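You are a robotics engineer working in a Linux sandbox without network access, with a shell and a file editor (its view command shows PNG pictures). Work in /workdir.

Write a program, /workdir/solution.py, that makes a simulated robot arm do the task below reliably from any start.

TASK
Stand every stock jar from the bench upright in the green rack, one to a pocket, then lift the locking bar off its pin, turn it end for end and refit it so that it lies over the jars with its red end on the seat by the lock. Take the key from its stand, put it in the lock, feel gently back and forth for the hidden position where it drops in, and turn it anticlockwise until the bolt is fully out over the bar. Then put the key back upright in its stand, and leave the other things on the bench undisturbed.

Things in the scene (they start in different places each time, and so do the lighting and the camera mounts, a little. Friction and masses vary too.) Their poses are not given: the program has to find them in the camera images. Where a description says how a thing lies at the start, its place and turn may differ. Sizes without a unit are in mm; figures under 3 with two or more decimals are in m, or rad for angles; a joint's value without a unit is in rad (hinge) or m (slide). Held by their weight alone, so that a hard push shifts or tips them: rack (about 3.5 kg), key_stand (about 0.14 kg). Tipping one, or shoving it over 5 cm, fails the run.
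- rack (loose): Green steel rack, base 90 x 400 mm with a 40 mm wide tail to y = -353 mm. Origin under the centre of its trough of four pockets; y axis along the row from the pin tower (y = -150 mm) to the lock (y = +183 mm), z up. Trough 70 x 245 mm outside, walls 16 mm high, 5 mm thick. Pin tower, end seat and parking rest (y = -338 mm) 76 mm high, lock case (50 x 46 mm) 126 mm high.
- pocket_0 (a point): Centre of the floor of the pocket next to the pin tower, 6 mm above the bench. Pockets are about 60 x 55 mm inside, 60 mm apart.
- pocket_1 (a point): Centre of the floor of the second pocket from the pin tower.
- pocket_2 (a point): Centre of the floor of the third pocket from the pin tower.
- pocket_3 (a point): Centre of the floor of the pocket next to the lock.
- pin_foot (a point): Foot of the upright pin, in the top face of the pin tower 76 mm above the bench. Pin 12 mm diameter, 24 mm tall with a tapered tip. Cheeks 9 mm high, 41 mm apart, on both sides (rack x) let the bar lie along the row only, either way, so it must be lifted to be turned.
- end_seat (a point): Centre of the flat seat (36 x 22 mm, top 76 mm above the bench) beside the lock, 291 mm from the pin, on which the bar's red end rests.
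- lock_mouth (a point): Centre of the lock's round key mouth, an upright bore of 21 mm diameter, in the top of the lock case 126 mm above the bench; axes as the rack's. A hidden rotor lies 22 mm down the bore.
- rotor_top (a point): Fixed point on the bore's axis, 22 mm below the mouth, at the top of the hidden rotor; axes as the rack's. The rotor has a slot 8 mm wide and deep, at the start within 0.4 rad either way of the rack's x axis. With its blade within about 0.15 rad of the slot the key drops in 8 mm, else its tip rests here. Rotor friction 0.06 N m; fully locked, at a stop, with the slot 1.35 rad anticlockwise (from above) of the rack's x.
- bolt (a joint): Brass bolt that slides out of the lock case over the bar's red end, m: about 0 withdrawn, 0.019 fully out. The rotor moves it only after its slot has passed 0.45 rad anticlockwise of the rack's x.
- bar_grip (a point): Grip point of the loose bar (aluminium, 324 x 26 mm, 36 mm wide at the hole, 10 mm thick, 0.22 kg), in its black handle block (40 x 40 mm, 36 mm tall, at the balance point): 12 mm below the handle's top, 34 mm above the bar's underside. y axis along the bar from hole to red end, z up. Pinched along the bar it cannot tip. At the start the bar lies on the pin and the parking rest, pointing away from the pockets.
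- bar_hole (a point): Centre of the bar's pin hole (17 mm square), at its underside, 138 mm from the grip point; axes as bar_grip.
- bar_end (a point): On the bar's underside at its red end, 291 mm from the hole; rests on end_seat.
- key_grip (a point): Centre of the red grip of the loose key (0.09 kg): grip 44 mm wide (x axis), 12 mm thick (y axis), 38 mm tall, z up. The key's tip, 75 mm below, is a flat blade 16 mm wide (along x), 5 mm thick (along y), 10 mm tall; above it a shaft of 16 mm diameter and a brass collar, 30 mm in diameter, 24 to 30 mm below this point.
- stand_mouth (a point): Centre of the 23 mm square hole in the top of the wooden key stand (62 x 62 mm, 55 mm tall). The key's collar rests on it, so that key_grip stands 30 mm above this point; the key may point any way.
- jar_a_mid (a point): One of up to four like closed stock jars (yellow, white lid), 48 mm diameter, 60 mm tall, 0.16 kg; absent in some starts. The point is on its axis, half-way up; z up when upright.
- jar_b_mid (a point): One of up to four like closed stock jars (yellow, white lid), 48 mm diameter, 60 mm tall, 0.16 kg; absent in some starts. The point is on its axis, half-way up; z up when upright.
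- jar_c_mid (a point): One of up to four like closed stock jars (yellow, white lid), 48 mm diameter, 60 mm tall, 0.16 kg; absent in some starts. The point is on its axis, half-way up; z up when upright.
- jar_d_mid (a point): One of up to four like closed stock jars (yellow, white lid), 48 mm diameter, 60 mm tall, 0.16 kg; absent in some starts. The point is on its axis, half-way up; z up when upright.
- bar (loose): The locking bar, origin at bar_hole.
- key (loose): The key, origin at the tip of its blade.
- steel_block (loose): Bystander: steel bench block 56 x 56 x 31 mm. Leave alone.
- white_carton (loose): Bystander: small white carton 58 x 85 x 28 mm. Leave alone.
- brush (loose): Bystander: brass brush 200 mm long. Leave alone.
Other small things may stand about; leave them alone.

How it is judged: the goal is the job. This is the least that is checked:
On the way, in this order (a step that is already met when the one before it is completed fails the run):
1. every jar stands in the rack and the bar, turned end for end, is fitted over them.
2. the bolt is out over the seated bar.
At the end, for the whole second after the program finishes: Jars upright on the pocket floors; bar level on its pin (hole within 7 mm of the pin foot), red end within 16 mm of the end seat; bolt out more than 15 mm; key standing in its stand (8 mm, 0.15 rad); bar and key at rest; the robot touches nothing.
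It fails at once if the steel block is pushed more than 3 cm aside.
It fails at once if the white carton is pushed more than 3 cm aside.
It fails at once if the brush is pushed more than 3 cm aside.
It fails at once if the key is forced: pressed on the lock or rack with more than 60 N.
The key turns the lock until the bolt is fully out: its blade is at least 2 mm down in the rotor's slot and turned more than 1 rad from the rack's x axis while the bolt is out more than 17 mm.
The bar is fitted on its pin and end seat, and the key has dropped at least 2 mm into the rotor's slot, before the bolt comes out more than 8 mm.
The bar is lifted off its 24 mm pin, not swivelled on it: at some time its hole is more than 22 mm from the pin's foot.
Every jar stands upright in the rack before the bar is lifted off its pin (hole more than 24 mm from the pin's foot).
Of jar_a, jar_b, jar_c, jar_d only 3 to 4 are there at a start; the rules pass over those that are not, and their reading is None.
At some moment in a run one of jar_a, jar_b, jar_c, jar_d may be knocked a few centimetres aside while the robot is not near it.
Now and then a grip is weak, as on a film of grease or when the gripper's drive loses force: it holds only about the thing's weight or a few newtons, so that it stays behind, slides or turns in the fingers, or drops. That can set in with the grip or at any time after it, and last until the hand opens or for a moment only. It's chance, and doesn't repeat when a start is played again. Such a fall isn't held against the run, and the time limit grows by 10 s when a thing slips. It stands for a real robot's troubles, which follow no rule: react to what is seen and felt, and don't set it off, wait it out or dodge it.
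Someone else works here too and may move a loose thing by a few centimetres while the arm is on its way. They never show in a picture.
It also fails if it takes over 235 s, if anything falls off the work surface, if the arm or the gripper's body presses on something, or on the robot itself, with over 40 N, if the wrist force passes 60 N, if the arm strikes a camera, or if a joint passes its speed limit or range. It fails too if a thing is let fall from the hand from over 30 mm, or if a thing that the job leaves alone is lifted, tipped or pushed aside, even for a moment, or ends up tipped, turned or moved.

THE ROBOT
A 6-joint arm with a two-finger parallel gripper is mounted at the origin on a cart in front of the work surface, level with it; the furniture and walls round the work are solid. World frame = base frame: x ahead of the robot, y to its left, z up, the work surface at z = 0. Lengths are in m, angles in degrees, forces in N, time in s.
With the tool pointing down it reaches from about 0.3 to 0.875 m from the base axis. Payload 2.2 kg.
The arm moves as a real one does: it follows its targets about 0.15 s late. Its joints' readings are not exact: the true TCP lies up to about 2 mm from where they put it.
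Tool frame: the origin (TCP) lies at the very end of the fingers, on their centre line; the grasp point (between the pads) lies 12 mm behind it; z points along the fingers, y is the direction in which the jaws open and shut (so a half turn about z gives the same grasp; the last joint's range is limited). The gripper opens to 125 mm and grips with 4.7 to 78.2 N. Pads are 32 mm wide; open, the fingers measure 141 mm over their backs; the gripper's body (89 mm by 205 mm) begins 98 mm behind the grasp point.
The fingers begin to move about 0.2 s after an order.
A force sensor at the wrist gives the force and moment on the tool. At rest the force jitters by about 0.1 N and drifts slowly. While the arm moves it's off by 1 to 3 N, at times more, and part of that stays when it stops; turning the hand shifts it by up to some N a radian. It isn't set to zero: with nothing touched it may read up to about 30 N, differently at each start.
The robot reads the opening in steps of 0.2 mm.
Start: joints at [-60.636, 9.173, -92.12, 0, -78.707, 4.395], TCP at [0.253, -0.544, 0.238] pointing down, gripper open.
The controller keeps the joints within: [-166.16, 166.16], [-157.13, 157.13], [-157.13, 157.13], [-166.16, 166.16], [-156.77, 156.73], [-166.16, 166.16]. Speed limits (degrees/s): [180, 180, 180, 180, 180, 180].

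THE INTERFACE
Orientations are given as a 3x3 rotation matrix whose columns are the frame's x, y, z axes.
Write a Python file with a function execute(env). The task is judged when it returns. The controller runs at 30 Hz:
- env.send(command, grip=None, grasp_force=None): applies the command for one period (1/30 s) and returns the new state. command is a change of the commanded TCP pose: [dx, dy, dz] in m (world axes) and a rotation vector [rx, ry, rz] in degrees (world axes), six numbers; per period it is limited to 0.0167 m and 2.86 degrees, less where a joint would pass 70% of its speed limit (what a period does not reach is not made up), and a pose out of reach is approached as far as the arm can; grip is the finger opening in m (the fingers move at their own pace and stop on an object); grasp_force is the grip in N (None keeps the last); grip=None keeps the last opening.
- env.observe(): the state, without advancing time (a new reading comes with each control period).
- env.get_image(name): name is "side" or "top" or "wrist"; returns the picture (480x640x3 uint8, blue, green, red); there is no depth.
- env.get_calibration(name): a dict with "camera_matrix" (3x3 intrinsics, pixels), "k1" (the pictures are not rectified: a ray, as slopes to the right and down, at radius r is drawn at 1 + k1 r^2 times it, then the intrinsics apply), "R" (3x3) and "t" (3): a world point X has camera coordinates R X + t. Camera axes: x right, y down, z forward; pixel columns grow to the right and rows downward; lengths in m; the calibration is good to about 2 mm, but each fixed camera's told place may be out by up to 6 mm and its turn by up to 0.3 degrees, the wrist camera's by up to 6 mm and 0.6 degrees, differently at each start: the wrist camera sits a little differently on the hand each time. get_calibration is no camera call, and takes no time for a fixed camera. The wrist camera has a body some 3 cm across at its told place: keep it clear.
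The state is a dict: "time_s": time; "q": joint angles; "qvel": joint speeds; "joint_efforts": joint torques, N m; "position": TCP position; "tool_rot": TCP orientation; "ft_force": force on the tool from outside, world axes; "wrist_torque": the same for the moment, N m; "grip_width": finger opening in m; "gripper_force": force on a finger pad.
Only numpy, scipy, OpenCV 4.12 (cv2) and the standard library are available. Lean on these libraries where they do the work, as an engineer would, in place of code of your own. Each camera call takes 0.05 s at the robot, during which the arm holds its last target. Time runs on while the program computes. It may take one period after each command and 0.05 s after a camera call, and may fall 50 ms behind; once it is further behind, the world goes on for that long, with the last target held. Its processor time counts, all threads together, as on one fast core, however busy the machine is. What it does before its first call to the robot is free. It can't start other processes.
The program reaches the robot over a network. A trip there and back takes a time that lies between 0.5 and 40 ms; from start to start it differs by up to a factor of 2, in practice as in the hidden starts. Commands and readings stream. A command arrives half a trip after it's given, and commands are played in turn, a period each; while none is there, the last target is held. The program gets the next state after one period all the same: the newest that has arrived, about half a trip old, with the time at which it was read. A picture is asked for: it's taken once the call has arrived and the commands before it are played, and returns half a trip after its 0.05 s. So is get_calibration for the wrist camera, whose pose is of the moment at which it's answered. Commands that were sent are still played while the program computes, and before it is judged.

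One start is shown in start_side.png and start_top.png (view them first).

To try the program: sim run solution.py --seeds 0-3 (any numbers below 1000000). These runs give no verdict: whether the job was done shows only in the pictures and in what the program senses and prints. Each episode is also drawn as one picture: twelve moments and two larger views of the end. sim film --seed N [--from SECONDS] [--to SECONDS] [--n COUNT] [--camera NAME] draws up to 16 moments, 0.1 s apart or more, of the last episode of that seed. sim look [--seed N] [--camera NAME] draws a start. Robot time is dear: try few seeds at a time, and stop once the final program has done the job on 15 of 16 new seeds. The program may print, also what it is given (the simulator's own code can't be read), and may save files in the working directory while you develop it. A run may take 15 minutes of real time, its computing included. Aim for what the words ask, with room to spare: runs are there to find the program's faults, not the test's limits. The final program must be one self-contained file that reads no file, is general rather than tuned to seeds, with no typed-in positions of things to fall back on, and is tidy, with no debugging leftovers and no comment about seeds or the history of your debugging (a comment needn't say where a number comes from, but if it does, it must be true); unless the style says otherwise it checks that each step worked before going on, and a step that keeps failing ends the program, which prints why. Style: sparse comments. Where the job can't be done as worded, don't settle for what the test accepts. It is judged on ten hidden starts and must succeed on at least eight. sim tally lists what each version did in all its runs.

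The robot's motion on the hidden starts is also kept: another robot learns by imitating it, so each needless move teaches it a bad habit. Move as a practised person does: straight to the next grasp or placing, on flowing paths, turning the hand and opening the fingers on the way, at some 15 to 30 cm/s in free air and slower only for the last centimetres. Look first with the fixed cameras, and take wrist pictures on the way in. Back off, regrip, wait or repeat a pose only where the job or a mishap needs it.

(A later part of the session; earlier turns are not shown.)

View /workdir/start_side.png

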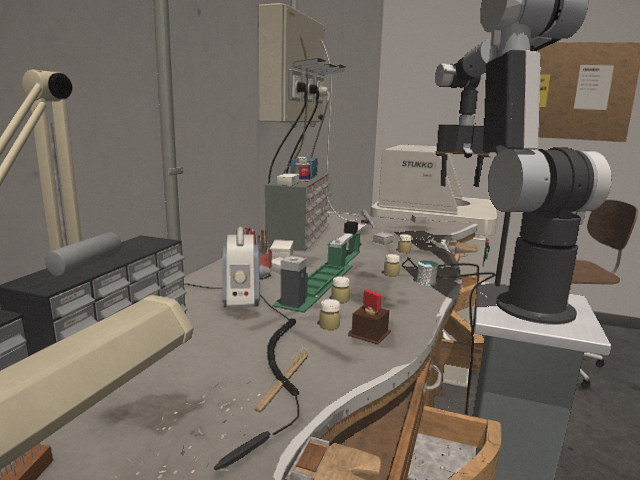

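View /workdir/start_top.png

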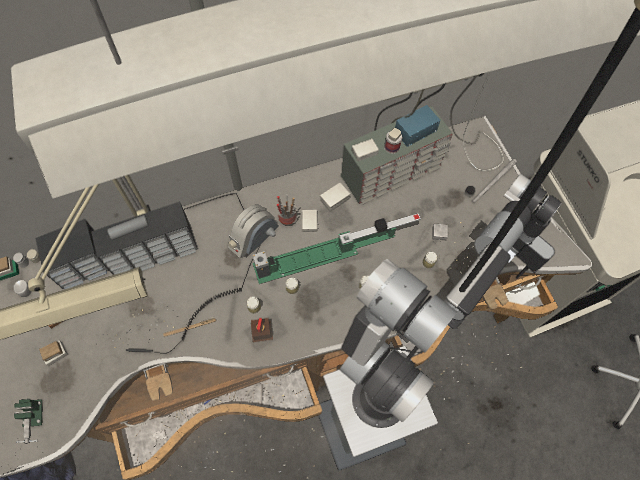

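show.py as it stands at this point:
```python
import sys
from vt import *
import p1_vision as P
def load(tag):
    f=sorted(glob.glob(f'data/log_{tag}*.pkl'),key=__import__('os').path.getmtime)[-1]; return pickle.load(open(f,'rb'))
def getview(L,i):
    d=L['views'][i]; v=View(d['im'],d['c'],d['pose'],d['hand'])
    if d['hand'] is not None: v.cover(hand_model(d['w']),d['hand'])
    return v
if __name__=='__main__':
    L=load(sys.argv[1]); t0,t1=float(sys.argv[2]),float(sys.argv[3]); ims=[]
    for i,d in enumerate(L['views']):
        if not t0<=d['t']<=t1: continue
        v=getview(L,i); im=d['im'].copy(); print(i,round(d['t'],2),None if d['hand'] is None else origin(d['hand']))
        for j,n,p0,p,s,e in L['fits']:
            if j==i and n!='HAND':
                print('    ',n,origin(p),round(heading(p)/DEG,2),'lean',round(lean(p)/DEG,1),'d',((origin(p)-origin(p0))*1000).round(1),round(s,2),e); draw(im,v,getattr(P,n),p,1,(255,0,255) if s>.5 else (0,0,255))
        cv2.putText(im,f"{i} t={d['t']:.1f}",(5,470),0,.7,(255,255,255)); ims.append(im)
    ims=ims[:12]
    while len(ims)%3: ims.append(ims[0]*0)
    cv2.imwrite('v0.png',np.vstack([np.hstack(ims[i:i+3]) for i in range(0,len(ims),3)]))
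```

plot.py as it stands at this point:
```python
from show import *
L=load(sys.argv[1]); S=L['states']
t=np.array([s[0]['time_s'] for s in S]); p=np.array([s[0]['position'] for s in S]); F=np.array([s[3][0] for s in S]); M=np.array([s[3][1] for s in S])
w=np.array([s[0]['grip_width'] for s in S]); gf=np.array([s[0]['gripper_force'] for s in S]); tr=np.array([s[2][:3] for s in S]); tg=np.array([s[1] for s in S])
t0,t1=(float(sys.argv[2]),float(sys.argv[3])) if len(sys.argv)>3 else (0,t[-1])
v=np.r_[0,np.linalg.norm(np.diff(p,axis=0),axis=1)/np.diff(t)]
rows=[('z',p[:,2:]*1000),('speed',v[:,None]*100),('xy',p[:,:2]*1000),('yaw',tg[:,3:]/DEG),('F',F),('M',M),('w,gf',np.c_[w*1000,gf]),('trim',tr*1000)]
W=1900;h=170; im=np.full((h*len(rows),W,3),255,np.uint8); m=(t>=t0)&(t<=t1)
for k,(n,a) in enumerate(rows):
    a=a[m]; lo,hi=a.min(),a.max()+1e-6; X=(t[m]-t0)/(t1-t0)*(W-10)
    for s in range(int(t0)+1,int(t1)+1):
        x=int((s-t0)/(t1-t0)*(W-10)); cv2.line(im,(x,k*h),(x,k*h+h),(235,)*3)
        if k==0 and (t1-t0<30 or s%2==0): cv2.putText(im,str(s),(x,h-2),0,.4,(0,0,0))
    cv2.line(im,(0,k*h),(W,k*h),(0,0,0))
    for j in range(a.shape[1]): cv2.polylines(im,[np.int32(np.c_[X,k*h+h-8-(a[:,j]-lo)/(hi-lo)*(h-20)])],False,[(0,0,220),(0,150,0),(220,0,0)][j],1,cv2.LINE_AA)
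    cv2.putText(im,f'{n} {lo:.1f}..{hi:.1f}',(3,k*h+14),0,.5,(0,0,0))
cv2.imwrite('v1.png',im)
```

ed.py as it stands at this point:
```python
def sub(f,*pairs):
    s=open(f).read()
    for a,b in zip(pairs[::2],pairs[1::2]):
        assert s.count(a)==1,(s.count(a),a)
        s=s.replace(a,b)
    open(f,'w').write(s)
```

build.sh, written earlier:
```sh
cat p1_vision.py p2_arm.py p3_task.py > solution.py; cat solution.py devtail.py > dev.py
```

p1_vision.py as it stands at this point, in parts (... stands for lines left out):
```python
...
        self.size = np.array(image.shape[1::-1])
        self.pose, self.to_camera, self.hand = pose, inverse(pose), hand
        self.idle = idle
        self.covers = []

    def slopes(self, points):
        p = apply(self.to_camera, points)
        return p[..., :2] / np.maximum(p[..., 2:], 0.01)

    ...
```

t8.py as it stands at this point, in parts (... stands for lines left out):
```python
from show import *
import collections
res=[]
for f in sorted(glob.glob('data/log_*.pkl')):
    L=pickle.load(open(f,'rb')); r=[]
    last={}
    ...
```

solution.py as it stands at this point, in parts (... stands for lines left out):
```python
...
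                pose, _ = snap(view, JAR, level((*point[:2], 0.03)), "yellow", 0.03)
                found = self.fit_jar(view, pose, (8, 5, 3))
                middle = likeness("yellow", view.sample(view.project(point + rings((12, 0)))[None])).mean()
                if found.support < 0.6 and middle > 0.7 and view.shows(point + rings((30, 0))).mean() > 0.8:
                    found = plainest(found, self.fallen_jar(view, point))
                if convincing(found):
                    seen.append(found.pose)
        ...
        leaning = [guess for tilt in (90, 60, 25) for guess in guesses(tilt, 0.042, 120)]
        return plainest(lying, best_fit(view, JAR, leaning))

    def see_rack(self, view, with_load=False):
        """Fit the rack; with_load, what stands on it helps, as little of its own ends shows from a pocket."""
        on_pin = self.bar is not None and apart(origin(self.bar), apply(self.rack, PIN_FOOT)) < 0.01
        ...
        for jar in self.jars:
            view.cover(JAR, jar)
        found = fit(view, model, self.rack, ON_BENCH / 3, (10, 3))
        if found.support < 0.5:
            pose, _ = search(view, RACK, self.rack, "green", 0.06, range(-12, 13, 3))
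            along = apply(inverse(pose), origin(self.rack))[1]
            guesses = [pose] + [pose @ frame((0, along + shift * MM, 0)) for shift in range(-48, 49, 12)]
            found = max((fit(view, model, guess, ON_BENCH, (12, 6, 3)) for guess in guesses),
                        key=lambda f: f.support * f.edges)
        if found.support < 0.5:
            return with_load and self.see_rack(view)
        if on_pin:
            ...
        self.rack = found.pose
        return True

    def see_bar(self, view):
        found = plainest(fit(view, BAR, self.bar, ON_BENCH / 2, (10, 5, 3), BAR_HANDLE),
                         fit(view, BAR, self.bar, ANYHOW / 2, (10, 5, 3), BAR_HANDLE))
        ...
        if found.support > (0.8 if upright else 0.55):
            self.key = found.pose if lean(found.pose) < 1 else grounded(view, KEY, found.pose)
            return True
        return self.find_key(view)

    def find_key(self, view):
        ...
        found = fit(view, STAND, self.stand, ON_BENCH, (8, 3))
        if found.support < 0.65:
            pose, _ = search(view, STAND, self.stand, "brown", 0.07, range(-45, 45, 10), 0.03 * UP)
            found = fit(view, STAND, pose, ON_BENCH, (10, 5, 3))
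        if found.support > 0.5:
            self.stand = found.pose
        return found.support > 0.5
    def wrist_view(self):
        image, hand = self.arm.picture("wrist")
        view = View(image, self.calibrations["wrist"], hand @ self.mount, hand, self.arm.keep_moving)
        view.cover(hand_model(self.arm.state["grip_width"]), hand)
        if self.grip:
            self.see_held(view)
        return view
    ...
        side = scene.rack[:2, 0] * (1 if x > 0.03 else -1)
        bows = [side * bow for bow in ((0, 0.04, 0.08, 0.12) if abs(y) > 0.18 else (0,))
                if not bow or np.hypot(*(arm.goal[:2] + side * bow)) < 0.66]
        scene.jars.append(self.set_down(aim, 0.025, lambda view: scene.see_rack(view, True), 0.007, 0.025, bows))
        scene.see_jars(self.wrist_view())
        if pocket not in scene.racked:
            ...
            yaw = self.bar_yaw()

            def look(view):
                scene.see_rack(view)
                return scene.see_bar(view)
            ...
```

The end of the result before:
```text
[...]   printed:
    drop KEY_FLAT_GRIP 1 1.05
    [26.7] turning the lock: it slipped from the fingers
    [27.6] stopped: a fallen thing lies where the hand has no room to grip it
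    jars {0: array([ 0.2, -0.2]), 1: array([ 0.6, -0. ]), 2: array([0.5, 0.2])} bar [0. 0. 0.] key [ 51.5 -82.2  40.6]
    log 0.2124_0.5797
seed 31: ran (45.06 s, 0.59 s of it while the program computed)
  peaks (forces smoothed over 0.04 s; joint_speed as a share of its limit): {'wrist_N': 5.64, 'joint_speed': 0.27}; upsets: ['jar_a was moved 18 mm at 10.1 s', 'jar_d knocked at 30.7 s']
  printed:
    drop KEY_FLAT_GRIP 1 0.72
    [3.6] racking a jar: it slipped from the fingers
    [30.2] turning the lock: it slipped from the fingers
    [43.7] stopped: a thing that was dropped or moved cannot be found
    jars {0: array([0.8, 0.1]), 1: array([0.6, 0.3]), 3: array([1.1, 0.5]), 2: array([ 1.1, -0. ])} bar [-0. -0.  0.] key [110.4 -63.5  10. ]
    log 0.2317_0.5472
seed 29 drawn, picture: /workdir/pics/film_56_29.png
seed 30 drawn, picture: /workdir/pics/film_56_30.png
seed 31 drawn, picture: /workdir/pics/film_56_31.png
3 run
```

```bash
cd /workdir && wc -l p?_*.py; sim tally | tail -8; python3 show.py 0.2295 11 19 | cut -c1-130; python3 plot.py 0.2295 12 19
```

View /workdir/pics/film_56_29.png

View /workdir/v0.png

View /workdir/v1.png

```text
  369 p1_vision.py
  248 p2_arm.py
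  865 p3_task.py
 1482 total
version 10, drop.py: 1 runs, on seeds 15; peak wrist force 5 N, highest fall 44 mm, largest shift of a thing to be left alone 0 mm
version 11, dev.py: 2 runs, on seeds 15-16; peak wrist force 8 N, highest fall 0 mm, largest shift of a thing to be left alone 0 mm
version 12, drop.py: 4 runs, on seeds 20-23; peak wrist force 5 N, highest fall 134 mm, largest shift of a thing to be left alone 0 mm
version 13, drop.py: 4 runs, on seeds 21-24; peak wrist force 9 N, highest fall 143 mm, largest shift of a thing to be left alone 0 mm
version 14, drop.py: 5 runs, on seeds 24-28; peak wrist force 30 N, highest fall 418 mm, largest shift of a thing to be left alone 0 mm
version 15, drop.py: 2 runs, on seeds 26-27; peak wrist force 13 N, highest fall 98 mm, largest shift of a thing to be left alone 0 mm
version 16, drop.py: 3 runs, on seeds 29-31; peak wrist force 60 N, highest fall 132 mm, largest shift of a thing to be left alone 0 mm
The program as it stands hasn't run.
13 11.9 [0.5929 0.0881 0.0326]
     JAR [0.4144 0.1348 0.03  ] 0.0 lean 0.0 d [ 5.5 -3.6  0. ] 1.0 28
     JAR [0.5943 0.0862 0.036 ] 0.0 lean 0.0 d [ 0.7 -0.2  0. ] 0.78 81
14 12.72 [0.523  0.107  0.0959]
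     JAR [0.4133 0.1348 0.03  ] 0.0 lean 0.0 d [-1.1  0.   0. ] 0.87 67
15 13.1 [0.4408 0.1287 0.0894]
     JAR [0.4146 0.1343 0.03  ] 0.0 lean 0.0 d [ 1.3 -0.6  0. ] 0.77 66
16 14.85 [0.4852 0.1406 0.1098]
     JAR [0.4852 0.1406 0.1124] 0.15 lean 0.2 d [ 0.  -0.1 -0. ] 0.8 57
     JAR [0.4852 0.1411 0.1121] 0.15 lean 1.2 d [ 0.   0.3 -0.3] 0.76 63
     RACK [0.5974 0.0558 0.    ] -0.0 lean 0.0 d [ 3.8 -0.5  0. ] 0.45 129
     RACK [0.5973 0.1046 0.    ] 0.07 lean 0.0 d [-4.8 -5.7  0. ] 0.27 73
     RACK [0.5974 0.0119 0.    ] 0.0 lean 0.0 d [-4.6  3.6  0. ] 0.2 60
     RACK [0.5974 0.0124 0.    ] -0.0 lean 0.0 d [-4.7 -7.9  0. ] 0.2 60
     RACK [0.5974 0.0348 0.    ] 0.03 lean 0.0 d [-4.7  2.5  0. ] 0.08 57
     RACK [0.5975 0.0558 0.    ] -0.02 lean 0.0 d [-4.6 11.4  0. ] 0.47 130
     RACK [0.5975 0.0558 0.    ] -0.09 lean 0.0 d [-4.6 -0.6  0. ] 0.46 131
     RACK [0.5976 0.0564 0.    ] 0.13 lean 0.0 d [ -4.5 -11.9   0. ] 0.45 130
     RACK [0.5974 0.075  0.    ] 0.07 lean 0.0 d [-4.7 -5.4  0. ] 0.29 69
     RACK [0.5974 0.0976 0.    ] 0.1 lean 0.0 d [-4.7  5.3  0. ] 0.26 70
     RACK [0.5975 0.102  0.    ] 0.05 lean 0.0 d [-4.6 -2.3  0. ] 0.26 69
     RACK [0.5962 0.0572 0.    ] 1.14 lean 0.0 d [2.6 0.9 0. ] 0.45 41
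     RACK [0.5975 0.1106 0.    ] 0.08 lean 0.0 d [-4.7  0.3  0. ] 0.57 39
     RACK [0.5975 0.0135 0.    ] 0.02 lean 0.0 d [-4.6  5.2  0. ] 0.13 48
     RACK [0.5975 0.0136 0.    ] 0.01 lean 0.0 d [-4.6 -6.8  0. ] 0.13 49
     RACK [0.5974 0.0567 0.    ] 0.14 lean 0.0 d [-4.7 24.4  0. ] 0.48 46
     RACK [0.5974 0.0566 0.    ] 0.11 lean 0.0 d [-4.7 12.3  0. ] 0.48 46
     RACK [0.5964 0.0572 0.    ] 1.24 lean 0.0 d [-5.7  0.8  0. ] 0.38 36
     RACK [ 0.6004 -0.0757  0.    ] 0.53 lean 0.0 d [  -1.7 -144.1    0. ] 0.0 11
     RACK [0.5974 0.0807 0.    ] 0.07 lean 0.0 d [-4.6  0.4  0. ] 0.54 41
     RACK [0.5975 0.0926 0.    ] 0.02 lean 0.0 d [-4.6  0.3  0. ] 0.55 40
     RACK [0.5975 0.1047 0.    ] 0.03 lean 0.0 d [-4.6  0.3  0. ] 0.58 41
17 17.49 [0.5965 0.1842 0.1127]
     JAR [0.5965 0.1841 0.1152] 0.14 lean 0.0 d [-0.  -0.1 -0. ] 0.9 64
     JAR [0.5965 0.1845 0.115 ] 0.14 lean 0.8 d [-0.1  0.3 -0.2] 0.76 63
     RACK [0.5922 0.103  0.    ] 0.01 lean 0.0 d [-5.3 -1.7  0. ] 0.13 96
/workdir/plot.py:6: RuntimeWarning: invalid value encountered in divide
  v=np.r_[0,np.linalg.norm(np.diff(p,axis=0),axis=1)/np.diff(t)]
/workdir/plot.py:15: RuntimeWarning: invalid value encountered in cast
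  for j in range(a.shape[1]): cv2.polylines(im,[np.int32(np.c_[X,k*h+h-8-(a[:,j]-lo)/(hi-lo)*(h-20)])],False,[(0,0,220),(0,150,0),(220,0,0)][j],1,cv2.LINE_AA)
```

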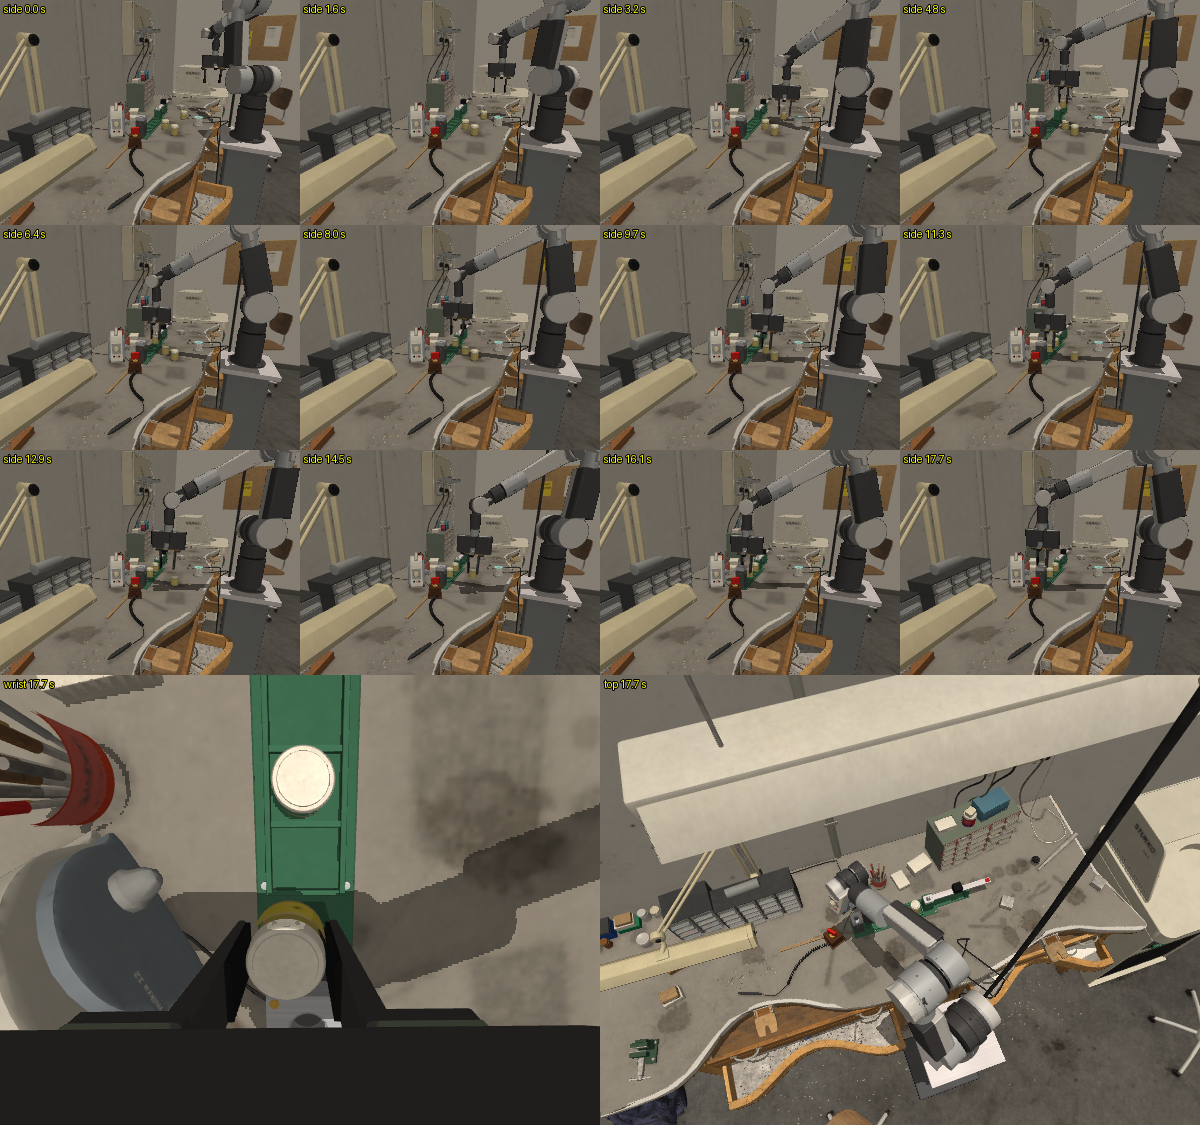

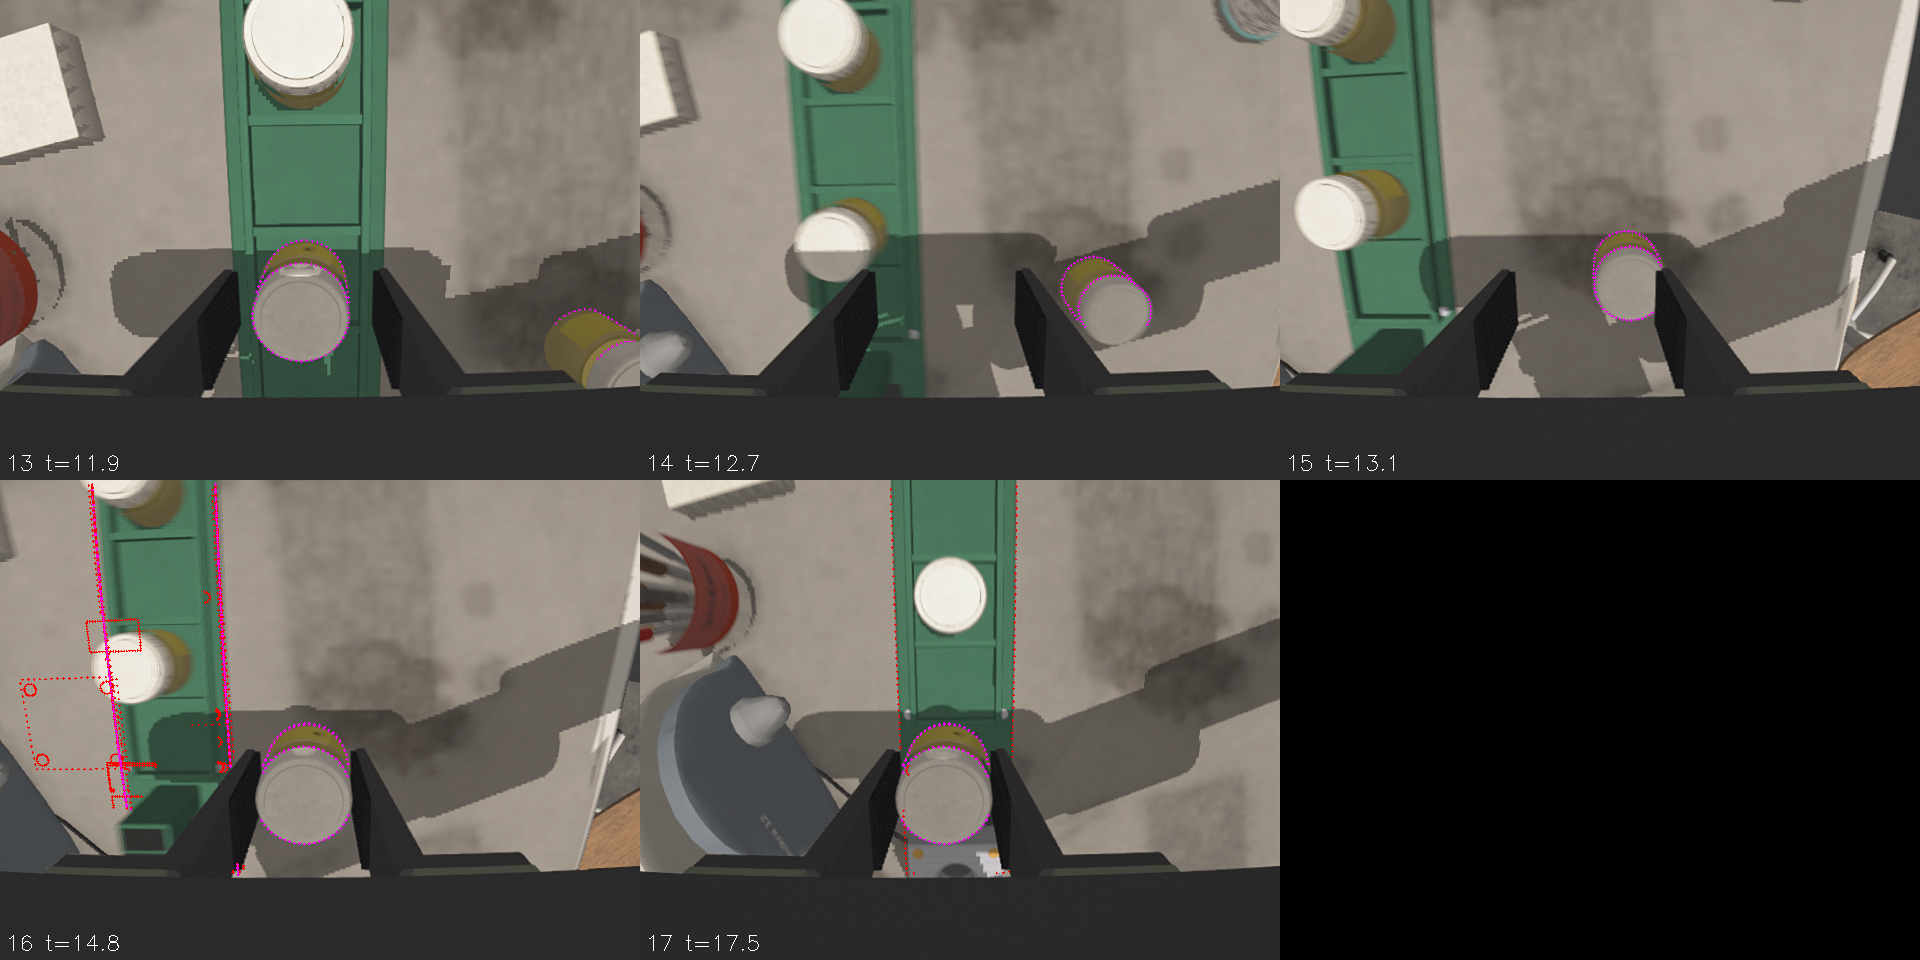

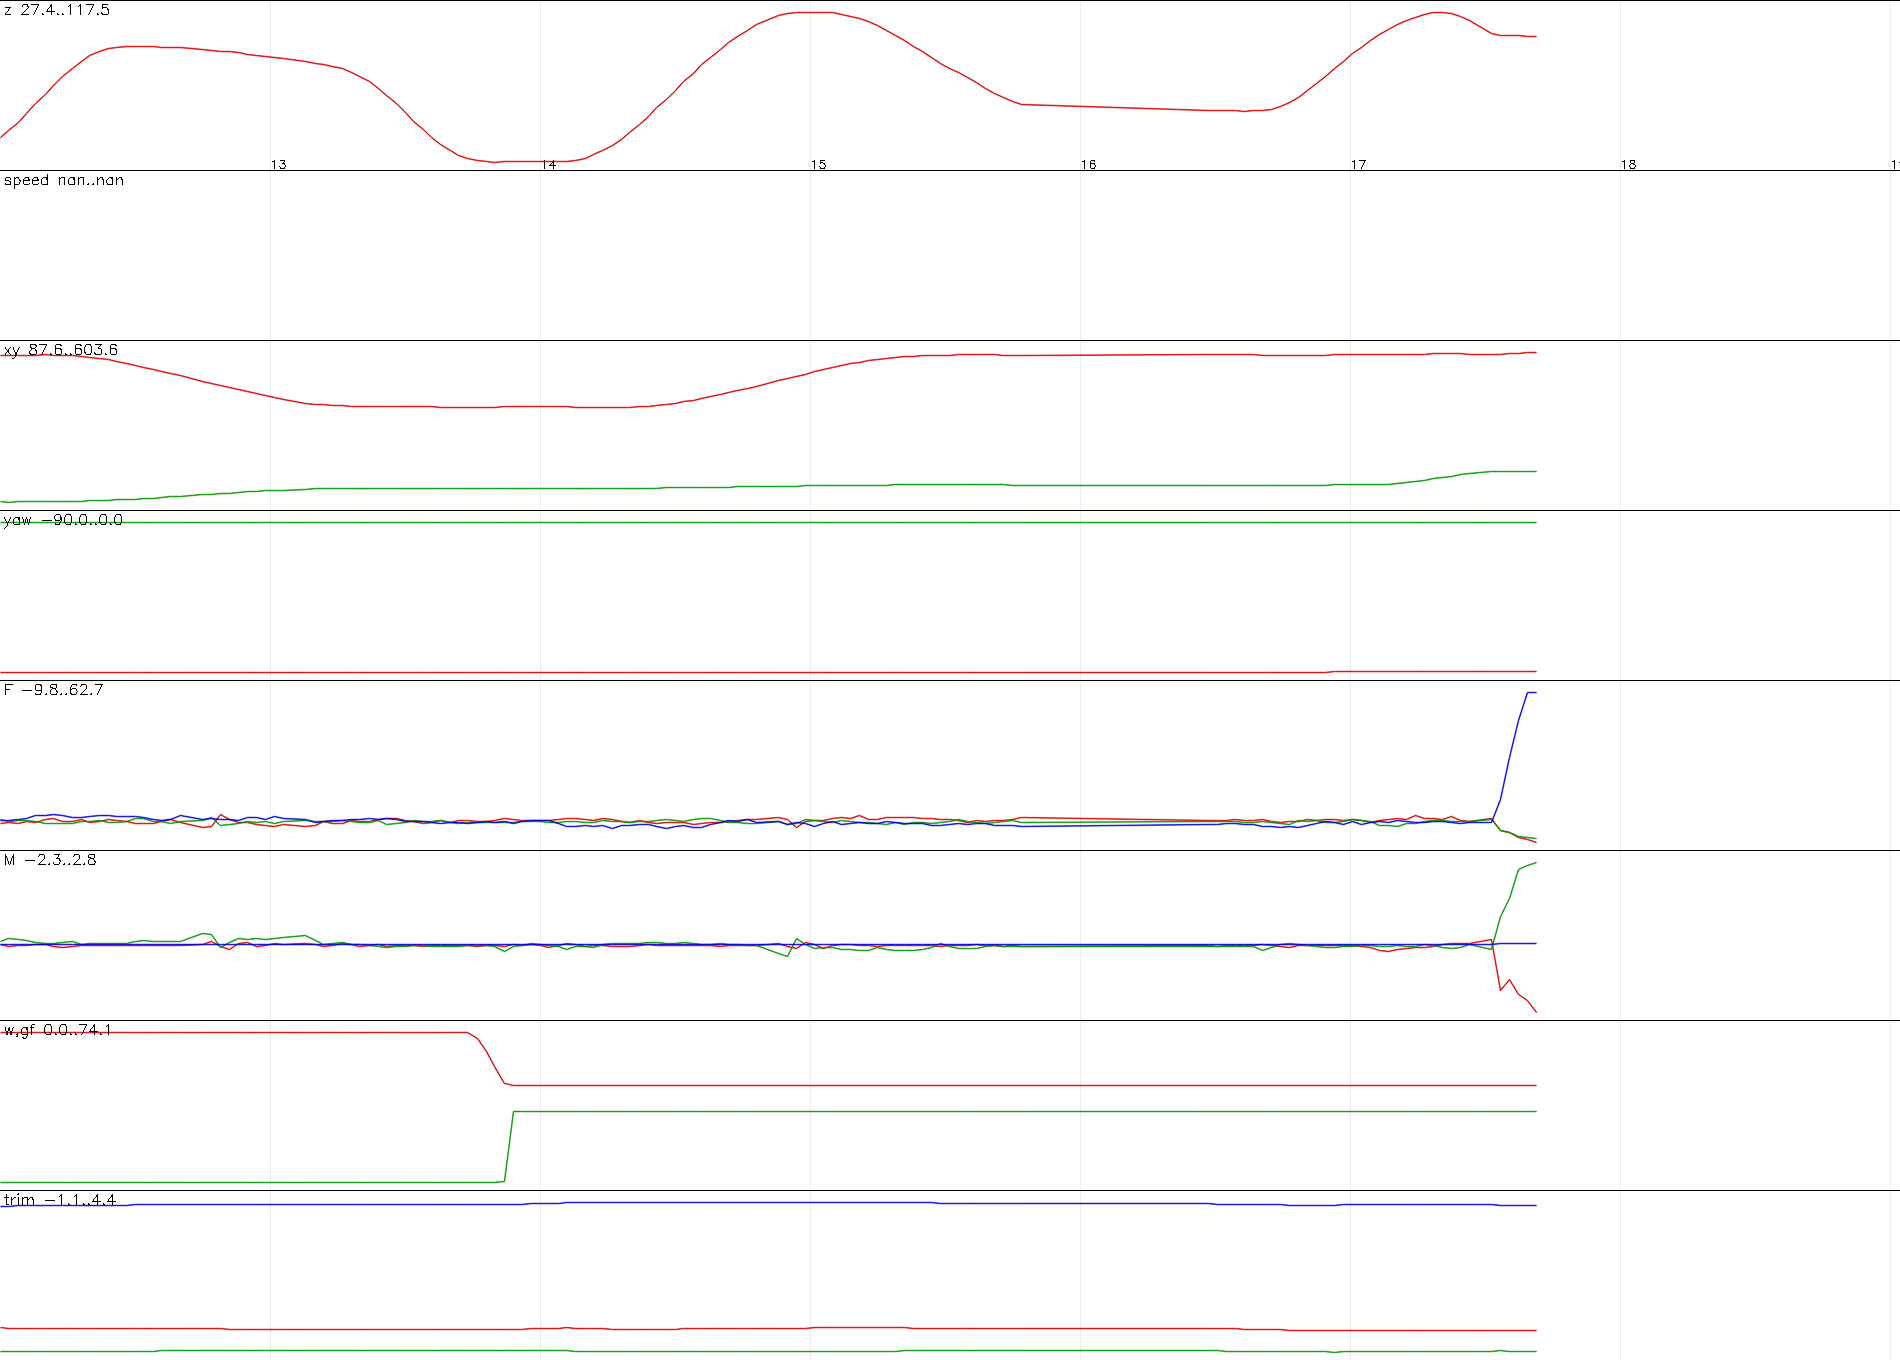

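```bash
cd /workdir && cat > e36.py <<'E'
from ed import sub
s=open('p3_task.py').read()
a=s.index('    def see_rack(self'); b=s.index('    def see_bar(self')
s=s[:a]+'''    def see_rack(self, view):
        """Fit the rack with what stands on it, as little of its own ends shows from over a pocket."""
        on_pin = self.bar is not None and apart(origin(self.bar), apply(self.rack, PIN_FOOT)) < 0.01
        load = [(JAR, pose) for pose in self.racked.values()]
        load += [(BAR, inverse(self.rack) @ self.bar)] if on_pin else []
        load = [Part(part.colour, apply(pose, part.points)) for parts, pose in load for part in parts]
        for jar in self.jars:
            view.cover(JAR, jar)
        bare = RACK + [part._replace(colour=None) for part in load]
        found = fit(view, bare, self.rack, ON_BENCH / 3, (10, 3))
        if load and (found.support < 0.7 or found.edges < 100):
            loaded = fit(view, RACK + load, self.rack, ON_BENCH / 3, (10, 3))
            found = loaded if loaded.support > 0.5 or found.support < 0.5 else found
        if found.support < 0.5 and view.still:
            pose, _ = search(view, RACK, self.rack, "green", 0.06, range(-12, 13, 3))
            along = apply(inverse(pose), origin(self.rack))[1]
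            guesses = [pose] + [pose @ frame((0, along + shift * MM, 0)) for shift in range(-48, 49, 12)]
            moved = best_fit(view, RACK + load, guesses, spread=ON_BENCH)
            found = moved if moved.edges > 1.3 * found.edges + 15 else found
        if found.support < 0.5:
            return False
        if on_pin:
            self.bar = found.pose @ inverse(self.rack) @ self.bar
        self.rack = found.pose
        return True

'''+s[b:]
open('p3_task.py','w').write(s)
sub('p3_task.py','lambda view: scene.see_rack(view, True)','scene.see_rack',
'''        if found.support < 0.5:
            found = best_fit(view, BAR''','''        if found.support < 0.5 and view.still:
            found = best_fit(view, BAR''',
'        return self.find_key(view)','        return view.still and self.find_key(view)',
'''                if found.support < 0.6 and middle > 0.7 and view.shows(point + rings((30, 0))).mean() > 0.8:
''','''                whole = view.shows(point + rings((30, 0))).mean() > 0.8
                if found.support < 0.6 and middle > 0.7 and whole and view.still:
''',
'''            found = fit(view, STAND, pose, ON_BENCH, (10, 5, 3))
''','''            found = plainest(found, fit(view, STAND, pose, ON_BENCH, (10, 5, 3)))
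''',
'''        view.cover(hand_model(self.arm.state["grip_width"]), hand)
''','''        view.still = self.arm.remaining(ACROSS) < 0.06
        view.cover(hand_model(self.arm.state["grip_width"]), hand)
''')
sub('p1_vision.py','''        self.covers = []

    def slopes''','''        self.covers = []
        self.still = True  # only a picture without motion blur is trusted for a wide search

    def slopes''')
E
python3 e36.py; sh build.sh
cat > t11.py <<'E'
from show import *
# every logged wrist fit of the rack: how the bare and the loaded model did
for f in sorted(glob.glob('data/log_*.pkl'),key=__import__('os').path.getmtime)[-14:]:
    L=pickle.load(open(f,'rb')); seen=set(); out=[]
    for j,n,p0,p,s,e in L['fits']:
        if n=='RACK' and L['views'][j]['hand'] is not None and j not in seen:
            seen.add(j); out.append(f"{s:.2f}/{e}({(origin(p)-origin(p0))[0]*1e3:.0f},{(origin(p)-origin(p0))[1]*1e3:.0f})")
    print(f[9:15],' '.join(out[:16]))
E
python3 t11.py; python3 show.py 0.2124 26.5 29 | cut -c1-130| grep -v ' 0\.[0-4][0-9]* [0-9]*$'; cp v0.png va.png; python3 show.py 0.2317 30 45 | cut -c1-130| grep -v ' 0\.[0-3][0-9]* [0-9]*$'
```

View /workdir/va.png

View /workdir/v0.png

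```text
0.2181 0.93/157(5,7) 0.93/140(-0,0) 0.95/163(0,-0) 0.84/145(-0,0) 0.72/234(-0,0) 0.82/222(-0,0) 1.00/85(0,1) 0.93/59(0,0) 0.94/97(-0,-1) 1.00/94(-0,-1) 0.97/100(-1,1) 0.97/180(1,-0)
0.2254 0.32/70(6,-1) 0.99/187(-1,-5) 0.86/174(-0,-0) 0.66/126(2,-0) 0.67/119(-2,1) 0.27/167(-0,2) 0.97/212(-1,-5) 0.96/204(0,-1) 0.57/68(-0,-1) 0.95/52(0,3) 0.77/96(-0,0) 0.97/93(0,-2) 0.27/113(-2,0) 0.87/176(-1,1)
0.2361 0.96/29(2,8) 0.94/49(-0,1) 0.87/168(-1,-2) 0.85/136(0,0) 0.98/81(-0,-1) 1.00/91(-0,-0)
0.2178 0.96/30(-9,-5) 0.94/50(1,1) 1.00/94(0,-1) 0.95/101(0,0) 0.98/84(1,-1) 0.97/88(-0,0)
0.2061 0.82/37(1,7) 0.94/55(-0,0) 0.88/130(1,-1) 0.71/72(2,-0) 0.75/83(-2,1) 0.78/93(-1,-0) 1.00/92(0,-1)
0.2238 0.96/29(1,3) 0.89/50(0,1) 0.95/220(0,-1) 1.00/221(-0,0) 0.87/218(1,-0) 0.98/171(-1,1)
0.2371 1.00/22(8,1) 0.13/26(-0,6) 0.74/65(-0,-0) 0.68/56(0,0) 0.99/170(0,-1) 0.95/129(-0,0)
0.2162 0.95/239(8,0) 0.58/188(1,-0)
0.2351 0.98/188(-1,-9) 0.96/201(-1,-2) 0.69/202(2,2)
0.2149 
0.2028 0.92/165(-2,3) 0.72/192(0,0) 0.65/192(0,1) 0.62/189(0,-0)
0.2295 0.26/62(6,-3) 0.91/188(-2,-2) 0.83/180(-1,0) 0.58/115(1,-0) 0.92/162(-0,1) 0.45/129(4,-1) 0.13/96(-5,-2)
0.2124 0.09/27(-8,5) 0.94/190(-0,-4) 0.84/175(-1,-0) 0.34/128(2,2) 0.95/191(-2,-2) 0.94/191(0,-0) 0.53/221(1,3) 0.73/202(-1,-2) 0.54/154(-1,-1)
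0.2317 0.94/186(-6,-3) 0.97/184(-0,1) 0.89/206(0,-0) 0.92/194(-0,0) 0.55/145(0,-0) 0.78/157(-0,0) 0.94/236(1,-0) 0.87/211(-1,0)
28 26.64 [0.5615 0.3098 0.2141]
29 27.46 [0.572  0.3036 0.2298]
     LYING_KEY [0.4889 0.3758 0.0247] -79.49 lean 103.7 d [-0.2 12.9  4.7] 0.77 58
     LYING_KEY [ 0.5541  0.4211 -0.0082] 177.11 lean 144.5 d [ -9.9 -16.9 -28.2] 0.64 52
30 31.03 [0.5277 0.2883 0.2391]
31 31.78 [0.5278 0.2873 0.269 ]
32 33.33 [0.5284 0.4471 0.2712]
33 35.62 [0.5278 0.1283 0.2702]
34 37.38 [0.4283 0.2869 0.2703]
35 39.79 [0.5275 0.6074 0.2705]
     LYING_KEY [ 0.5483  0.2525 -0.0122] 169.61 lean 68.8 d [  8.2  -7.1 -32.2] 0.41 52
     LYING_KEY [ 0.6215  0.2705 -0.0512] -34.06 lean 88.4 d [-10.4 -42.1 -71.2] 0.47 49
     LYING_KEY [0.5596 0.3904 0.0544] -5.27 lean 119.4 d [-19.2 -14.   34.4] 0.5 45
36 43.66 [ 0.528  -0.032   0.2701]
```

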